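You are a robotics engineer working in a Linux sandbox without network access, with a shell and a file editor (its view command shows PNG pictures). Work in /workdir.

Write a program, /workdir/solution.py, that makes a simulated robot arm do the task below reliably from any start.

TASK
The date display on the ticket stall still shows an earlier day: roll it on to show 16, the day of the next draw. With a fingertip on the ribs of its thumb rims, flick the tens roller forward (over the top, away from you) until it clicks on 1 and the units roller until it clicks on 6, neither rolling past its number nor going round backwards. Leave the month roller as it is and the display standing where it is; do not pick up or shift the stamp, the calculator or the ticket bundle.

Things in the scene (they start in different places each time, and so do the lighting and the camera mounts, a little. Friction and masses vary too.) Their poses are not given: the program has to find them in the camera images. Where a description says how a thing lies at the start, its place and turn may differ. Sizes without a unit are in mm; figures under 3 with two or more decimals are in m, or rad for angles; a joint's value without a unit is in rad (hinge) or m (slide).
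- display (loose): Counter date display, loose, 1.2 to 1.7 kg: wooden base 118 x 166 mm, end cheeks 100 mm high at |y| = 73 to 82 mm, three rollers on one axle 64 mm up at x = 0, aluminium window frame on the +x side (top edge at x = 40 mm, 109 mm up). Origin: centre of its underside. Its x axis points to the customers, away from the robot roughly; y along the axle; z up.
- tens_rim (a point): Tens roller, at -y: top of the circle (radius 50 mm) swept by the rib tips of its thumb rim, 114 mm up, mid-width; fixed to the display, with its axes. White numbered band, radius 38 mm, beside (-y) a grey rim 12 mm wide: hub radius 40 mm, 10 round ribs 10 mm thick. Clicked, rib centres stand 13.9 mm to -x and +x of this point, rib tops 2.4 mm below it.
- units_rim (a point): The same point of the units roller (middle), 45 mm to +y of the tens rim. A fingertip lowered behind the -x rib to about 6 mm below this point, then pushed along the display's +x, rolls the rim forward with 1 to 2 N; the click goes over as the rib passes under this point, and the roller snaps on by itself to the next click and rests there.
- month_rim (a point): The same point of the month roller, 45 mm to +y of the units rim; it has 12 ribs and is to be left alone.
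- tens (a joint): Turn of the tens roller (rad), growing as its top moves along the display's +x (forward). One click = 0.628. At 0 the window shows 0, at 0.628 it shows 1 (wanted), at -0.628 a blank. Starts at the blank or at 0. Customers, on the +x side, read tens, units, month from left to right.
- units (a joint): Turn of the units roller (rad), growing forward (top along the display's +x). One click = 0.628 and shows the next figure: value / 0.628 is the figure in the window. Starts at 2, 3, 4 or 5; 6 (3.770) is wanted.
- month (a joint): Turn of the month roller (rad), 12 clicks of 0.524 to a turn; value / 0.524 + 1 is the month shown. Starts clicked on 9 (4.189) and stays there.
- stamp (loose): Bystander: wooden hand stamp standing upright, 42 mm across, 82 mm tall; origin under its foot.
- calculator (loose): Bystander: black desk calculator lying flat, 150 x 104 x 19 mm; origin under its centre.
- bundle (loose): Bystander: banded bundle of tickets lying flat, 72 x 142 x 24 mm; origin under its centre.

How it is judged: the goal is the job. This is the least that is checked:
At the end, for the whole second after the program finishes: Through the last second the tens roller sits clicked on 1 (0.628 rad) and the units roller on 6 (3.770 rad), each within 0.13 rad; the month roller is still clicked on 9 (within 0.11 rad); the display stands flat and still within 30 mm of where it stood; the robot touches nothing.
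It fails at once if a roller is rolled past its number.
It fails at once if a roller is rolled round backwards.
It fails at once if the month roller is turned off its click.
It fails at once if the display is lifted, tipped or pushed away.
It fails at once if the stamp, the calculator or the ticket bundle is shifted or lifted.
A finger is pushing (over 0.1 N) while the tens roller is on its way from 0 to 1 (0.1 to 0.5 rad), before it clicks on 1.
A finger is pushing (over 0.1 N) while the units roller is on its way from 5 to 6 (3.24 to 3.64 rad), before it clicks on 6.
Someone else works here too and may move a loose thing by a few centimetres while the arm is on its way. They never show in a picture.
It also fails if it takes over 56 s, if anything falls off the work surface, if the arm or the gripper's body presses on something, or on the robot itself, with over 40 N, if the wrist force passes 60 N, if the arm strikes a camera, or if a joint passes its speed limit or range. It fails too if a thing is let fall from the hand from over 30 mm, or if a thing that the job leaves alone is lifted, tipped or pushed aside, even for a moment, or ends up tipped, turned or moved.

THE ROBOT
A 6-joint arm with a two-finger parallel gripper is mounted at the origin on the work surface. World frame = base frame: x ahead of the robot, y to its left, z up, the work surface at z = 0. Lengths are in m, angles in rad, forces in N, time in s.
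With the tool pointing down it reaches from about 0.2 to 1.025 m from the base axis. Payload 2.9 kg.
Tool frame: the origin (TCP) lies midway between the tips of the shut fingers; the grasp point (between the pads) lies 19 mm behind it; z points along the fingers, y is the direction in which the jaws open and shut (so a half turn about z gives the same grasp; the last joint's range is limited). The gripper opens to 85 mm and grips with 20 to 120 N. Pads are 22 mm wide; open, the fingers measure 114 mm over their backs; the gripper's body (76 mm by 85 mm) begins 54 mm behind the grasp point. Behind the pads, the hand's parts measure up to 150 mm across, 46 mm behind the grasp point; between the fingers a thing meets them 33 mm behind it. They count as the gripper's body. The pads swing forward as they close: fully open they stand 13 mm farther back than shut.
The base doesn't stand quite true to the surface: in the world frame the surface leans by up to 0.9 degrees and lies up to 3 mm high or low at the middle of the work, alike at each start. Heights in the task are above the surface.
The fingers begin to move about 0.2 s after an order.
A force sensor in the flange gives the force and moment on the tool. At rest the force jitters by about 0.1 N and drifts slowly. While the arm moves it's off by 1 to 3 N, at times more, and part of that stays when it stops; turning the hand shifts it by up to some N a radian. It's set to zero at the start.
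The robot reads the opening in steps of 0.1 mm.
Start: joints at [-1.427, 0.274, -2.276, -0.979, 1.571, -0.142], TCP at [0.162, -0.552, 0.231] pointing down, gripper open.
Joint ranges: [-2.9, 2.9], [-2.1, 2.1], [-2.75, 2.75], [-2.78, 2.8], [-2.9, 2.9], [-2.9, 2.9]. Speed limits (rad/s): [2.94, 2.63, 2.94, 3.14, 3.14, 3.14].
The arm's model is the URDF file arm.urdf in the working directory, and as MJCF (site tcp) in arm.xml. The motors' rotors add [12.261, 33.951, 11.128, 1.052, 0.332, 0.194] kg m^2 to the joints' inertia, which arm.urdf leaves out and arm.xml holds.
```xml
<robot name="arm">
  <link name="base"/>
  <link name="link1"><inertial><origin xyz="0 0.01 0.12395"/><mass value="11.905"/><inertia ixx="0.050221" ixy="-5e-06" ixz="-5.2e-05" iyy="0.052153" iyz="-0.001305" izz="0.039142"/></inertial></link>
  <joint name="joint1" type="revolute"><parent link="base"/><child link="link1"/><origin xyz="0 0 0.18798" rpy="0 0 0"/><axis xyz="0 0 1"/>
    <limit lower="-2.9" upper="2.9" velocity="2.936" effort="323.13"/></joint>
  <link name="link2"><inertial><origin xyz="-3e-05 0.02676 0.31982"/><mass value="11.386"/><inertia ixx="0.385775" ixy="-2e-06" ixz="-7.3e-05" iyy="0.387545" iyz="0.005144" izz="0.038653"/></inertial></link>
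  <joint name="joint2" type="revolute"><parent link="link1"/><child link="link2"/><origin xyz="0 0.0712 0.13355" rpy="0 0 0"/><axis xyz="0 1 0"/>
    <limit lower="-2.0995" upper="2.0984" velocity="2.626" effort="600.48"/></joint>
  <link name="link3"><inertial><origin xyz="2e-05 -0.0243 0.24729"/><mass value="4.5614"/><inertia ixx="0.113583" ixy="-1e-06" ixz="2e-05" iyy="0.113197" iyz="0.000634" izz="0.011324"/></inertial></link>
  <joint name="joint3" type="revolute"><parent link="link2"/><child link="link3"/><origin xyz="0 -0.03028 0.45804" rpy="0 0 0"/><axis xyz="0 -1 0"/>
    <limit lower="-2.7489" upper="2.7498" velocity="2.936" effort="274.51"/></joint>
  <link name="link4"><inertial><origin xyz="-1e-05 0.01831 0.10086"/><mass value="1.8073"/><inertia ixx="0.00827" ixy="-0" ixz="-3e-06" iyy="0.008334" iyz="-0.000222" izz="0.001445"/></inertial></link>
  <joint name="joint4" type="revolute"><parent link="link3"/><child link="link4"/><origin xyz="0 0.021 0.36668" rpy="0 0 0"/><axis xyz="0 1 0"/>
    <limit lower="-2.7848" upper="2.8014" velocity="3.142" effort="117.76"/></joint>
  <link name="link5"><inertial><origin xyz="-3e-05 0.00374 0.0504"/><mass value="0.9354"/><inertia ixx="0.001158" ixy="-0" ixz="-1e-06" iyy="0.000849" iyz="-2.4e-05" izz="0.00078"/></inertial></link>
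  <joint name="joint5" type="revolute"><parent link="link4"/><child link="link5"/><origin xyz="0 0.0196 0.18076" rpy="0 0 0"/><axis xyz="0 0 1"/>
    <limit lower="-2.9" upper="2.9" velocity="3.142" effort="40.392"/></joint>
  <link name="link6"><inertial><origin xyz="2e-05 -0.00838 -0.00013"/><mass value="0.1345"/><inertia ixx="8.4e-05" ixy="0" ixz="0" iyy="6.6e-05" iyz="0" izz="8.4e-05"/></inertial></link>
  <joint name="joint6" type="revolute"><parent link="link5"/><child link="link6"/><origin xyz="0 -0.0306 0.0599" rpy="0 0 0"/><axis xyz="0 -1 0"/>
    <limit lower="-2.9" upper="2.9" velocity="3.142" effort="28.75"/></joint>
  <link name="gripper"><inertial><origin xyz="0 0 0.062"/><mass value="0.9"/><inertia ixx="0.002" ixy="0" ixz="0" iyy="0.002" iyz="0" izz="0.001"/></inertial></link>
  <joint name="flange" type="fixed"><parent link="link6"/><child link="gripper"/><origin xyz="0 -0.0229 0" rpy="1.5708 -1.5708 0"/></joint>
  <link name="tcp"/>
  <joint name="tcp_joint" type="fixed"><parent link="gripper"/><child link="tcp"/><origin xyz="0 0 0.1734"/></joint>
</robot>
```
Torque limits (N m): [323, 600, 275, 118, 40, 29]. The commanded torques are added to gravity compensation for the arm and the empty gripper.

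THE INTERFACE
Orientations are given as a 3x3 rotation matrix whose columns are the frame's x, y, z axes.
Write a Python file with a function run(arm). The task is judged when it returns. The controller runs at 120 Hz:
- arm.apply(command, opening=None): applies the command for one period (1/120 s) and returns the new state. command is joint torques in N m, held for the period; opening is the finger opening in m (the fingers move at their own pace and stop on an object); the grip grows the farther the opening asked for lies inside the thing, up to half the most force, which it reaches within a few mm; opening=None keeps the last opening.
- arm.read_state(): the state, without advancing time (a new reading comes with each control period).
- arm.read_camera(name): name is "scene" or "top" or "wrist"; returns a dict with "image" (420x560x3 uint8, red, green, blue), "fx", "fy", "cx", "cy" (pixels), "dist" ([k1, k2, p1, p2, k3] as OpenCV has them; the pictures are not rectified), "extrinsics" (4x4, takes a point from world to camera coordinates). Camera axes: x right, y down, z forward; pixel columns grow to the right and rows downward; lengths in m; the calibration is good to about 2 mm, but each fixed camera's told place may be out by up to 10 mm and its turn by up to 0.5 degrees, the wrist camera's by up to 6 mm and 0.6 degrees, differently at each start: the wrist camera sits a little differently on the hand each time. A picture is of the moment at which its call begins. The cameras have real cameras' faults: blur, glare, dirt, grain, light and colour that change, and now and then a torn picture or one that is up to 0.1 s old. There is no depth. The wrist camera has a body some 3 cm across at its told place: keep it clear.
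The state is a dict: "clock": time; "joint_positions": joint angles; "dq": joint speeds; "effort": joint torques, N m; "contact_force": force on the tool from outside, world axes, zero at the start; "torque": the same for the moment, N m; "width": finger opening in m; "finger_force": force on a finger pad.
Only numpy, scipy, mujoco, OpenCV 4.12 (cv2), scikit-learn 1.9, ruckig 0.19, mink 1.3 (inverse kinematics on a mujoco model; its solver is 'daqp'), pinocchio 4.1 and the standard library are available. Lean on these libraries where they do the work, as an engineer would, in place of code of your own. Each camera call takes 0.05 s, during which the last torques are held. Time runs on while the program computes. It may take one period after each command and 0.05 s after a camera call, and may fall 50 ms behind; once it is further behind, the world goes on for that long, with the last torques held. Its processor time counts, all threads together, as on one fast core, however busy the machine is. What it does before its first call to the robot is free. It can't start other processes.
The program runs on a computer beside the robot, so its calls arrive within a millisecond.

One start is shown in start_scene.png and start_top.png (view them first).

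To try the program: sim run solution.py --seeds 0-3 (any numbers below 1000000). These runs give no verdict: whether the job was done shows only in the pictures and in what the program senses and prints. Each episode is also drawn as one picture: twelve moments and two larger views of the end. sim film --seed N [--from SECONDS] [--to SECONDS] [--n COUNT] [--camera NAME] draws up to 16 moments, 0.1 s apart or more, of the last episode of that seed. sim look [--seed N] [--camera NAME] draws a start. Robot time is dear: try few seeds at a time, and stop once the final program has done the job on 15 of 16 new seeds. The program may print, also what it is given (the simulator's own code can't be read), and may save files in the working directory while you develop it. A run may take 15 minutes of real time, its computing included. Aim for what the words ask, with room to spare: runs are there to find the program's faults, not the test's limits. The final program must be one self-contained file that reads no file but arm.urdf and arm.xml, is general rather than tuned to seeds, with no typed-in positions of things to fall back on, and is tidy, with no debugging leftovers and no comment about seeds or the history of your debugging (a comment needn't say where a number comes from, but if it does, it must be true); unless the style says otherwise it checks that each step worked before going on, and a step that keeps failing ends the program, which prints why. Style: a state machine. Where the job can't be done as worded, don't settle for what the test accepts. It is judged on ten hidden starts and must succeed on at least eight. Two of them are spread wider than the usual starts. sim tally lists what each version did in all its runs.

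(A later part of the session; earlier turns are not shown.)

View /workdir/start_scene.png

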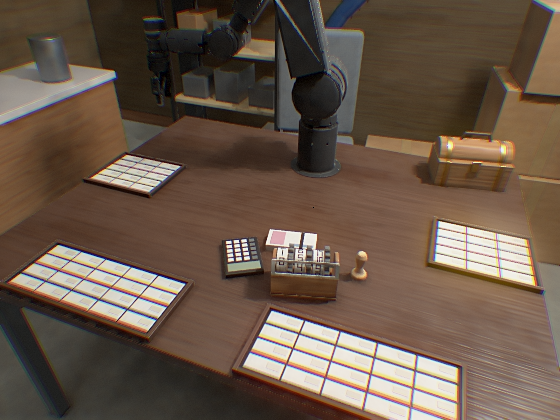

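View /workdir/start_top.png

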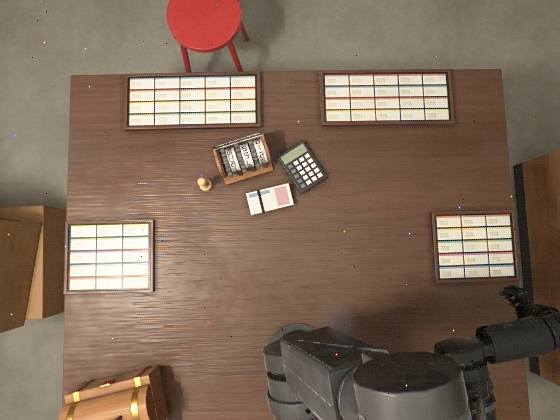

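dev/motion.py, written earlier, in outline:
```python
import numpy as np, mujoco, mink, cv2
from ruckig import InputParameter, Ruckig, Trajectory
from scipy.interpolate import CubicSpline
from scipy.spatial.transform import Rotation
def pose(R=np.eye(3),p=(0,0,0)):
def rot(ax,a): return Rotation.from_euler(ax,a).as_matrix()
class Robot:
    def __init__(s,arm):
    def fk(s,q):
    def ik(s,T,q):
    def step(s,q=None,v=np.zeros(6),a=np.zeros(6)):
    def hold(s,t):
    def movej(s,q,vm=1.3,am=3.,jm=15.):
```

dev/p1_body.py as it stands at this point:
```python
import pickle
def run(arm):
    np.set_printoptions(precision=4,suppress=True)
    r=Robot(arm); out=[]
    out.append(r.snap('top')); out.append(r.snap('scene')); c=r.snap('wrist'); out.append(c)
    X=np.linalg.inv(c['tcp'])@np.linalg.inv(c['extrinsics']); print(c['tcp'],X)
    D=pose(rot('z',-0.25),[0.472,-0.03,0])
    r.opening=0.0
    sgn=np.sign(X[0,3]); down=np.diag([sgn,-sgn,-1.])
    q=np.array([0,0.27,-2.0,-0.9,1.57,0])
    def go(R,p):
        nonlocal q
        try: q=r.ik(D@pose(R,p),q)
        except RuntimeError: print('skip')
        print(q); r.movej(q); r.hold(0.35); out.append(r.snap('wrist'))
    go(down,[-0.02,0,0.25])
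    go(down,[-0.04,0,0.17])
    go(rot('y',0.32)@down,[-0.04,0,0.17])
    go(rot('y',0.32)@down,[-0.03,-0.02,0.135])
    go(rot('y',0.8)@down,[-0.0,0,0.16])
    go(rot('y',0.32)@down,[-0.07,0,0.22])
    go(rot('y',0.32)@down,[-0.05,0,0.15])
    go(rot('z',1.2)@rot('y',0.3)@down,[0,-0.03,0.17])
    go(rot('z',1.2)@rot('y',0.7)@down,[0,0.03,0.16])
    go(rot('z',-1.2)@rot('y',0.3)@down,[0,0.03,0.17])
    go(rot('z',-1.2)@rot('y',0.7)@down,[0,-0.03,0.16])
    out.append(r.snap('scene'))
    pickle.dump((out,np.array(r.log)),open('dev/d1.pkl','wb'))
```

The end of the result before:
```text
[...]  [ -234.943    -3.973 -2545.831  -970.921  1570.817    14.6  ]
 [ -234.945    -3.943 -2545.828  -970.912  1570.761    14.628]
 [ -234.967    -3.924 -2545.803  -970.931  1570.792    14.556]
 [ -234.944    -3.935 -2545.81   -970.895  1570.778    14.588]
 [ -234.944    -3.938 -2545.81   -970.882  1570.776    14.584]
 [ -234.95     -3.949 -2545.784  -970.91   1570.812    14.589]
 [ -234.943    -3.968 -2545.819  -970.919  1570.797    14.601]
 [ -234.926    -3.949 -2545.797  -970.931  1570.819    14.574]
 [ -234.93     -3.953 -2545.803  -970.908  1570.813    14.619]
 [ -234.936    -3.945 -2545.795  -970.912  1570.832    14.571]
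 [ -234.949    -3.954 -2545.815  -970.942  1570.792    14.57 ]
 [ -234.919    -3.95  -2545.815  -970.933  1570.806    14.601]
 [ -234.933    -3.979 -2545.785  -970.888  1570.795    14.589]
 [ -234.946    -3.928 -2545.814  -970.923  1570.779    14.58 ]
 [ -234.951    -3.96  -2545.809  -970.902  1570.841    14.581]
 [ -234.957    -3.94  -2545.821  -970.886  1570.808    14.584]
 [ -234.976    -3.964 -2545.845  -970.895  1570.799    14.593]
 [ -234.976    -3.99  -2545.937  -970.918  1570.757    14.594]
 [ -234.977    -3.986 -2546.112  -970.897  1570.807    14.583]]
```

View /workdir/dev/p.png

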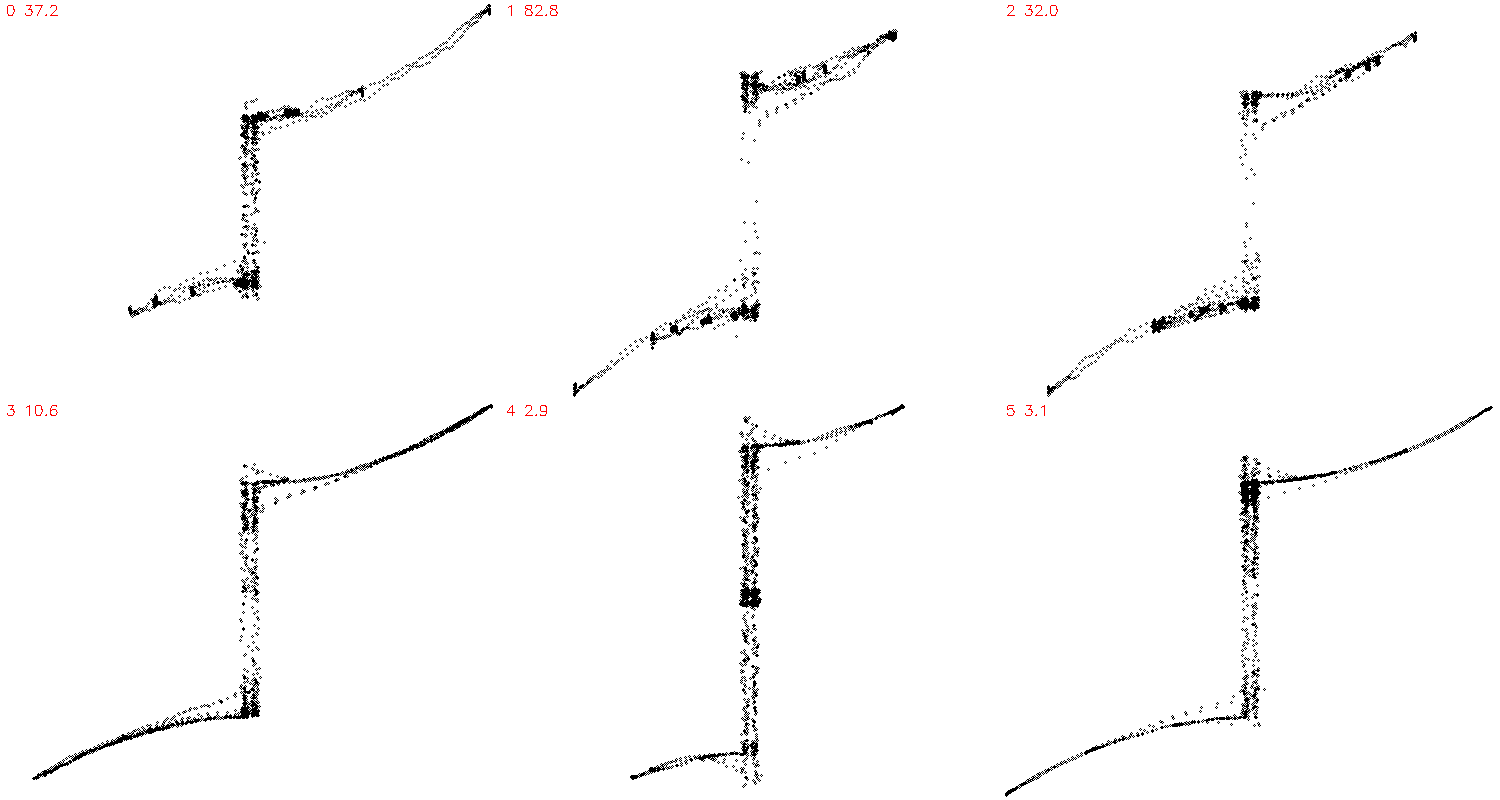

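```bash
cd /workdir; cat > dev/geo.py <<'E'
import pickle,cv2,numpy as np,sys
sys.path.insert(0,'dev')
from motion import pose,rot
from scipy.optimize import least_squares
from scipy.spatial.transform import Rotation as Ro
np.set_printoptions(precision=2,suppress=True,linewidth=200)
o,l=pickle.load(open('dev/d1.pkl','rb'))
obs={4:dict(tp=(281,209),tm=(751,203),bp=(302,155),bm=(721,150)),
6:dict(tp=(136,235),tm=(776,228),bp=(166,120),bm=(748,116)),
7:dict(tp=(221,251),tm=(841,243),bp=(224,112),bm=(838,108)),
9:dict(tp=(214,137),tm=(853,129),bp=(258,38),bm=(816,32)),
10:dict(tm=(648,417),bm=(668,355)),11:dict(tp=(603,161),tm=(677,436),bp=(660,56),bm=(703,366)),
12:dict(tp=(402,438),bp=(372,372)),13:dict(tm=(492,203),tp=(364,446),bm=(415,130),bp=(338,387))}
def P6(v): return pose(Ro.from_rotvec(v[3:]).as_matrix(),v[:3])
def proj(c,T,X):
    K=np.array([[c['fx'],0,c['cx']],[0,c['fy'],c['cy']],[0,0,1]])
    return cv2.projectPoints(X.reshape(-1,3),cv2.Rodrigues(T[:3,:3])[0],T[:3,3],K,c['dist'])[0].reshape(X.shape[:-1]+(2,))
def res(p):
    D=P6(p[:6]);M=P6(p[6:12]);w,bx,bz=p[12:]
    X=dict(tp=(.04,w,.109),tm=(.04,-w,.109),bp=(bx,w,bz),bm=(bx,-w,bz));r=[]
    for i,d in obs.items():
        for k,u in d.items(): r+=list(proj(o[i],M@o[i]['extrinsics']@D,np.array(X[k]))-((np.array(u)+.5)/1.7-.5))
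    return np.r_[r,p[3:5]/.01,p[9:12]/.01]
s=least_squares(res,[.472,-.03,0,0,0,-.25,0,0,0,0,0,0,.083,.06,.06],x_scale=1e-3)
print(s.x*1e3,s.fun.std())
D=P6(s.x[:6]);M=P6(s.x[6:12])
ims=[]
for i in (4,6,7,9,10,12):
    a,y=np.meshgrid(np.radians(np.arange(130,-20,-.3)),np.arange(-90,90,.2)*1e-3,indexing='ij')
    X=np.stack([.038*np.cos(a),y,.064+.038*np.sin(a)],-1)
    uv=proj(o[i],M@o[i]['extrinsics']@D,X).astype(np.float32)
    im=cv2.remap(o[i]['image'][...,::-1],uv,None,cv2.INTER_CUBIC); im=(255*(im/255.)**2.2).astype(np.uint8)
    for yy in range(-80,90,10): cv2.line(im,((yy+90)*5,0),((yy+90)*5,12),(0,255,0)); cv2.putText(im,str(yy),((yy+90)*5-10,24),0,.4,(0,255,0))
    for aa in range(-10,130,10): v=int((130-aa)/.3);cv2.line(im,(0,v),(12,v),(0,255,0)); cv2.putText(im,str(aa),(14,v+4),0,.4,(0,255,0))
    ims.append(im)
cv2.imwrite('dev/m.png',np.vstack([np.hstack(ims[i*2:i*2+2]) for i in range(3)]))
E
python3 dev/geo.py
```

View /workdir/dev/m.png

```text
[ 465.8   -24.59   -4.18  -21.33    2.45 -228.99    4.7     4.58   -8.77   -2.47  -13.09   -2.92   78.03   57.75   78.72] 3.0311433125825755
```

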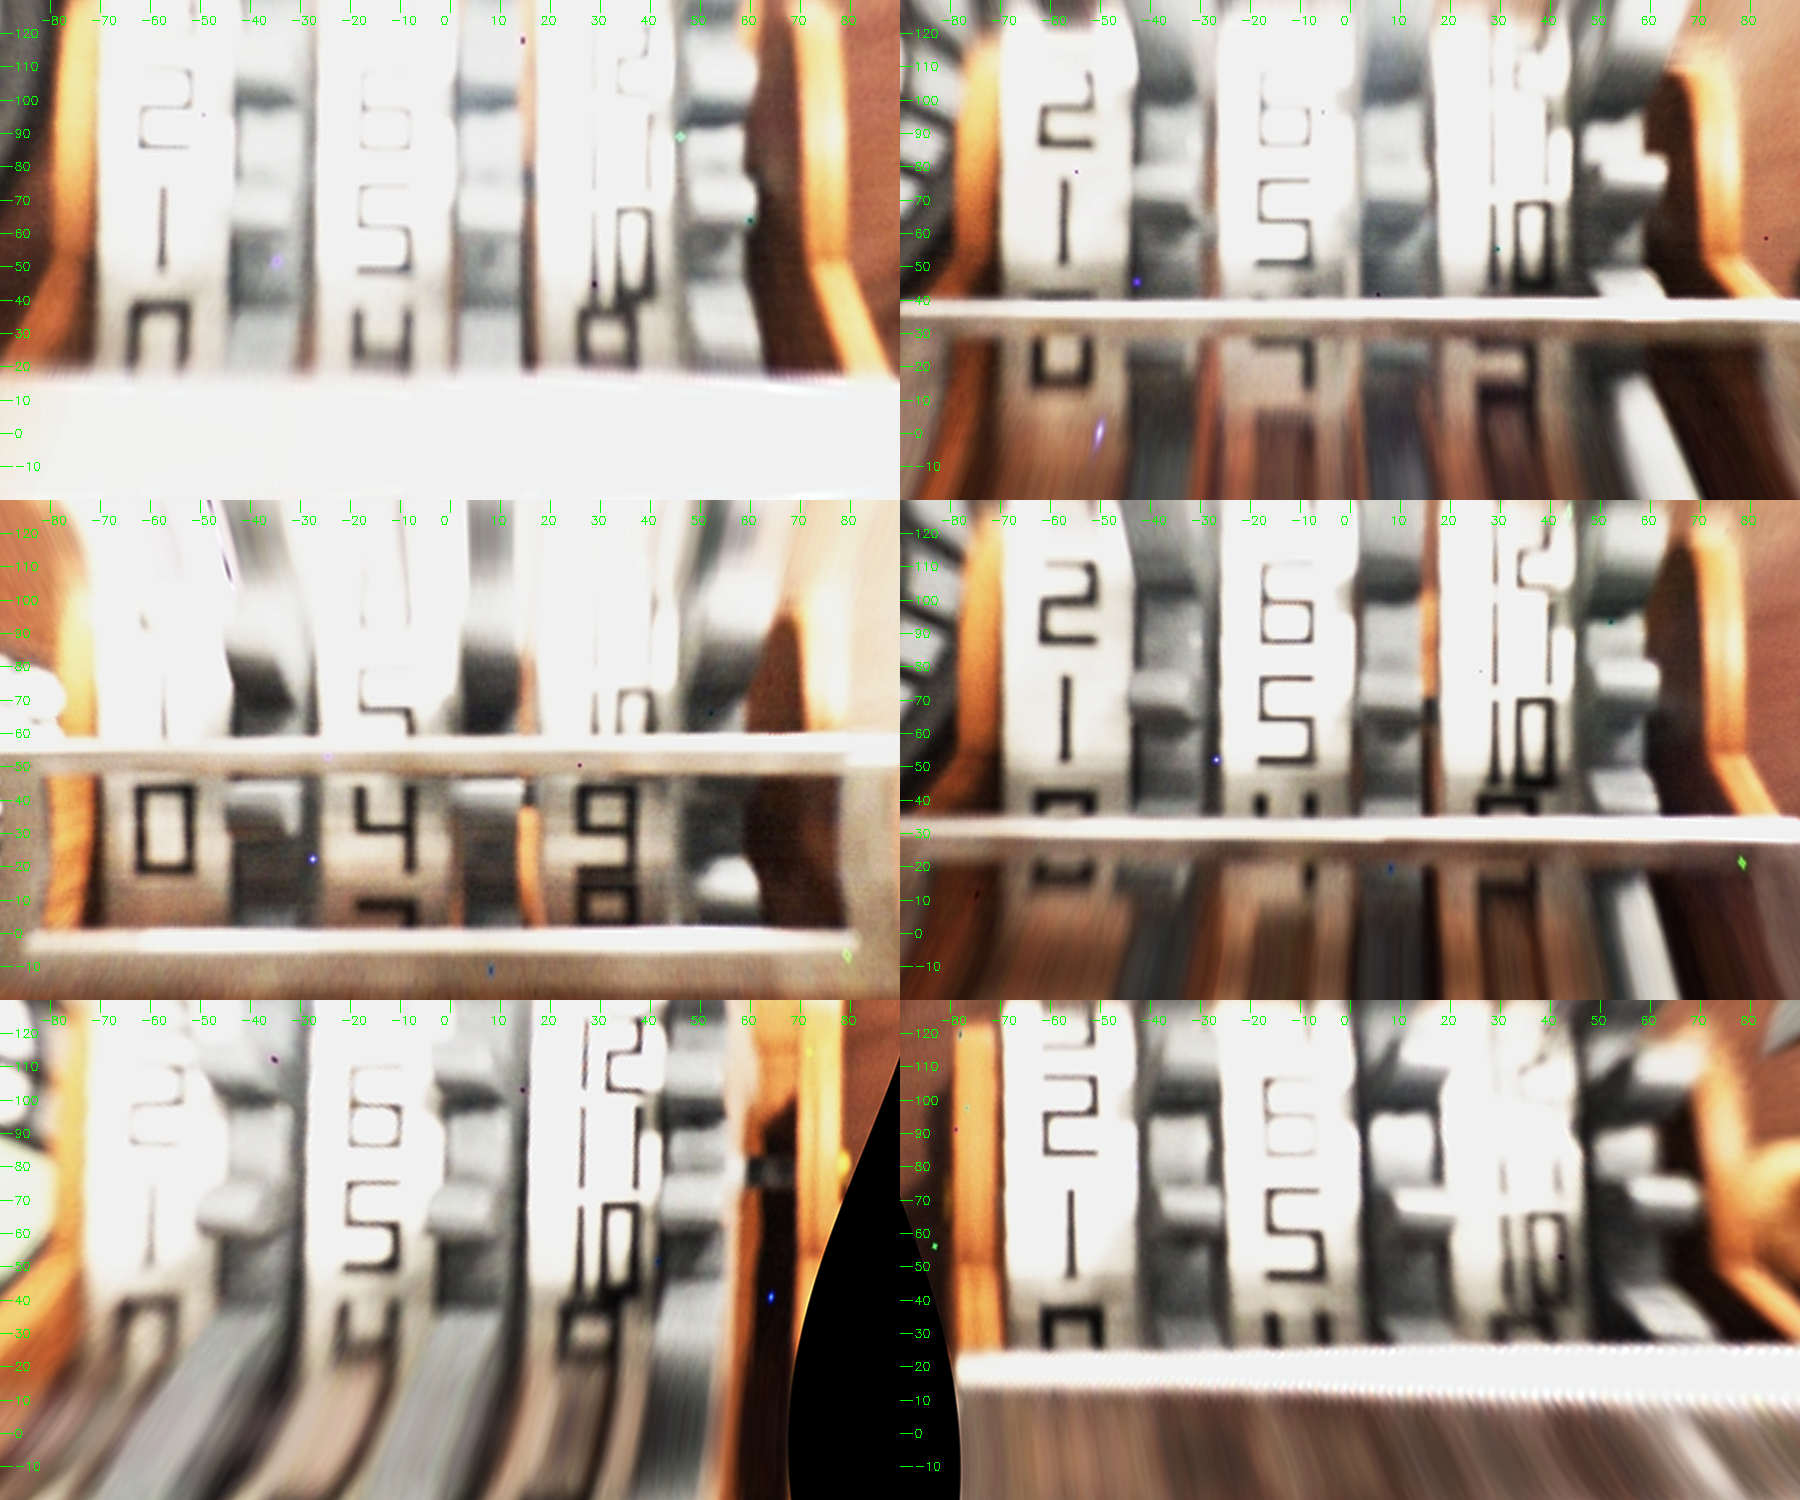

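```bash
cd /workdir; cat >> dev/geo.py <<'E'
k=0
for i,d in obs.items():
    for n in d: print(i,n,s.fun[k:k+2]);k+=2
for c in o[2:14]:
    X=np.linalg.inv(c['tcp'])@np.linalg.inv(c['extrinsics']); print(X[:3,3]*1e3,Ro.from_matrix(X[:3,:3]).as_rotvec()*1e3)
E
python3 dev/geo.py
```

```text
[ 465.8   -24.59   -4.18  -21.33    2.45 -228.99    4.7     4.58   -8.77   -2.47  -13.09   -2.92   78.03   57.75   78.72] 3.0311433125825755
4 tp [2.08 0.6 ]
4 tm [-2.2  -1.29]
4 bp [2.14 1.71]
4 bm [-1.87 -0.46]
6 tp [-0.65 -0.54]
6 tm [-2.65 -0.8 ]
6 bp [0.23 4.45]
6 bm [-2.09  1.71]
7 tp [ 3.49 -0.4 ]
7 tm [-4.31  5.69]
7 bp [-0.02 -0.06]
7 bm [1.47 2.23]
9 tp [ 1.7  -1.34]
9 tm [-1.25 -1.98]
9 bp [-10.03  -0.01]
9 bm [ 0.59 -2.53]
10 tm [ 1.05 -1.15]
10 bm [3.2  1.22]
11 tp [ 2.09 -0.47]
11 tm [1.35 0.94]
11 bp [1.62 1.84]
11 bm [2.17 2.89]
12 tp [ 2.09 -0.42]
12 bp [0.67 4.01]
13 tm [-1.65  3.47]
13 tp [ 0.51 -0.35]
13 bm [  5.23 -13.63]
13 bp [-2.29 -3.63]
[  79.05  -16.44 -143.14] [-247.57 -246.71 1557.2 ]
[  79.04  -16.44 -143.12] [-247.61 -246.74 1557.2 ]
[  79.04  -16.44 -143.13] [-247.56 -246.76 1557.2 ]
[  79.05  -16.43 -143.1 ] [-247.6  -246.81 1557.21]
[  79.05  -16.44 -143.12] [-247.58 -246.76 1557.2 ]
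[  79.05  -16.43 -143.12] [-247.62 -246.74 1557.22]
[  79.05  -16.43 -143.14] [-247.55 -246.72 1557.25]
[  79.06  -16.44 -143.16] [-247.53 -246.72 1557.25]
[  79.04  -16.44 -143.14] [-247.55 -246.77 1557.22]
[  79.05  -16.43 -143.14] [-247.53 -246.74 1557.23]
[  79.05  -16.43 -143.13] [-247.58 -246.72 1557.23]
[  79.04  -16.44 -143.11] [-247.62 -246.74 1557.18]
```

```bash
cd /workdir; sed -i 's/x_scale=1e-3)/x_scale=1e-3,loss="cauchy",f_scale=1.)/' dev/geo.py; python3 dev/geo.py | head -29;  python3 -c "
import pickle,cv2,numpy as np,sys
o,l=pickle.load(open('dev/d1.pkl','rb'))
ims=[cv2.resize(o[i]['image'][y:y+260,x:x+230,::-1],None,fx=4,fy=4,interpolation=cv2.INTER_CUBIC) for i,x,y in ((11,180,0),(13,180,0),(7,110,0),(9,100,0))]
ims=[(255*(i/255.)**g).astype(np.uint8) for i,g in zip(ims,(2.5,1,1.2,1.2))]
cv2.imwrite('dev/p.png',np.vstack([np.hstack(ims[i*2:i*2+2]) for i in range(2)]))
"
```

View /workdir/dev/p.png

View /workdir/dev/m.png

```text
[ 466.42  -23.8    -3.59   -7.17    0.55 -232.46    3.76    4.71   -4.24    3.19   -9.68    0.98   80.68   58.03   76.58] 3.4806920438253766
4 tp [ 0.39 -0.53]
4 tm [ 0.17 -0.87]
4 bp [1.04 0.45]
4 bm [-0.86 -0.08]
6 tp [-1.62 -0.34]
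6 tm [-0.52 -0.38]
6 bp [0.21 3.63]
6 bm [-1.49  1.76]
7 tp [1.93 1.54]
7 tm [-2.96  5.43]
7 bp [-1.58 -0.41]
7 bm [1.5  0.16]
9 tp [-0.22 -0.01]
9 tm [-0.01  0.22]
9 bp [-11.2    0.48]
9 bm [ 0.09 -0.62]
10 tm [-0.1  -0.02]
10 bm [1.57 0.94]
11 tp [0.35 0.59]
11 tm [-0.34 -0.02]
11 bp [-0.13 -0.65]
11 bm [0.19 0.47]
12 tp [0.74 0.06]
12 bp [-0.11  3.33]
13 tm [ 0.28 -2.19]
13 tp [ 0.06 -0.53]
13 bm [  7.19 -20.95]
13 bp [-2.3  -5.33]
```

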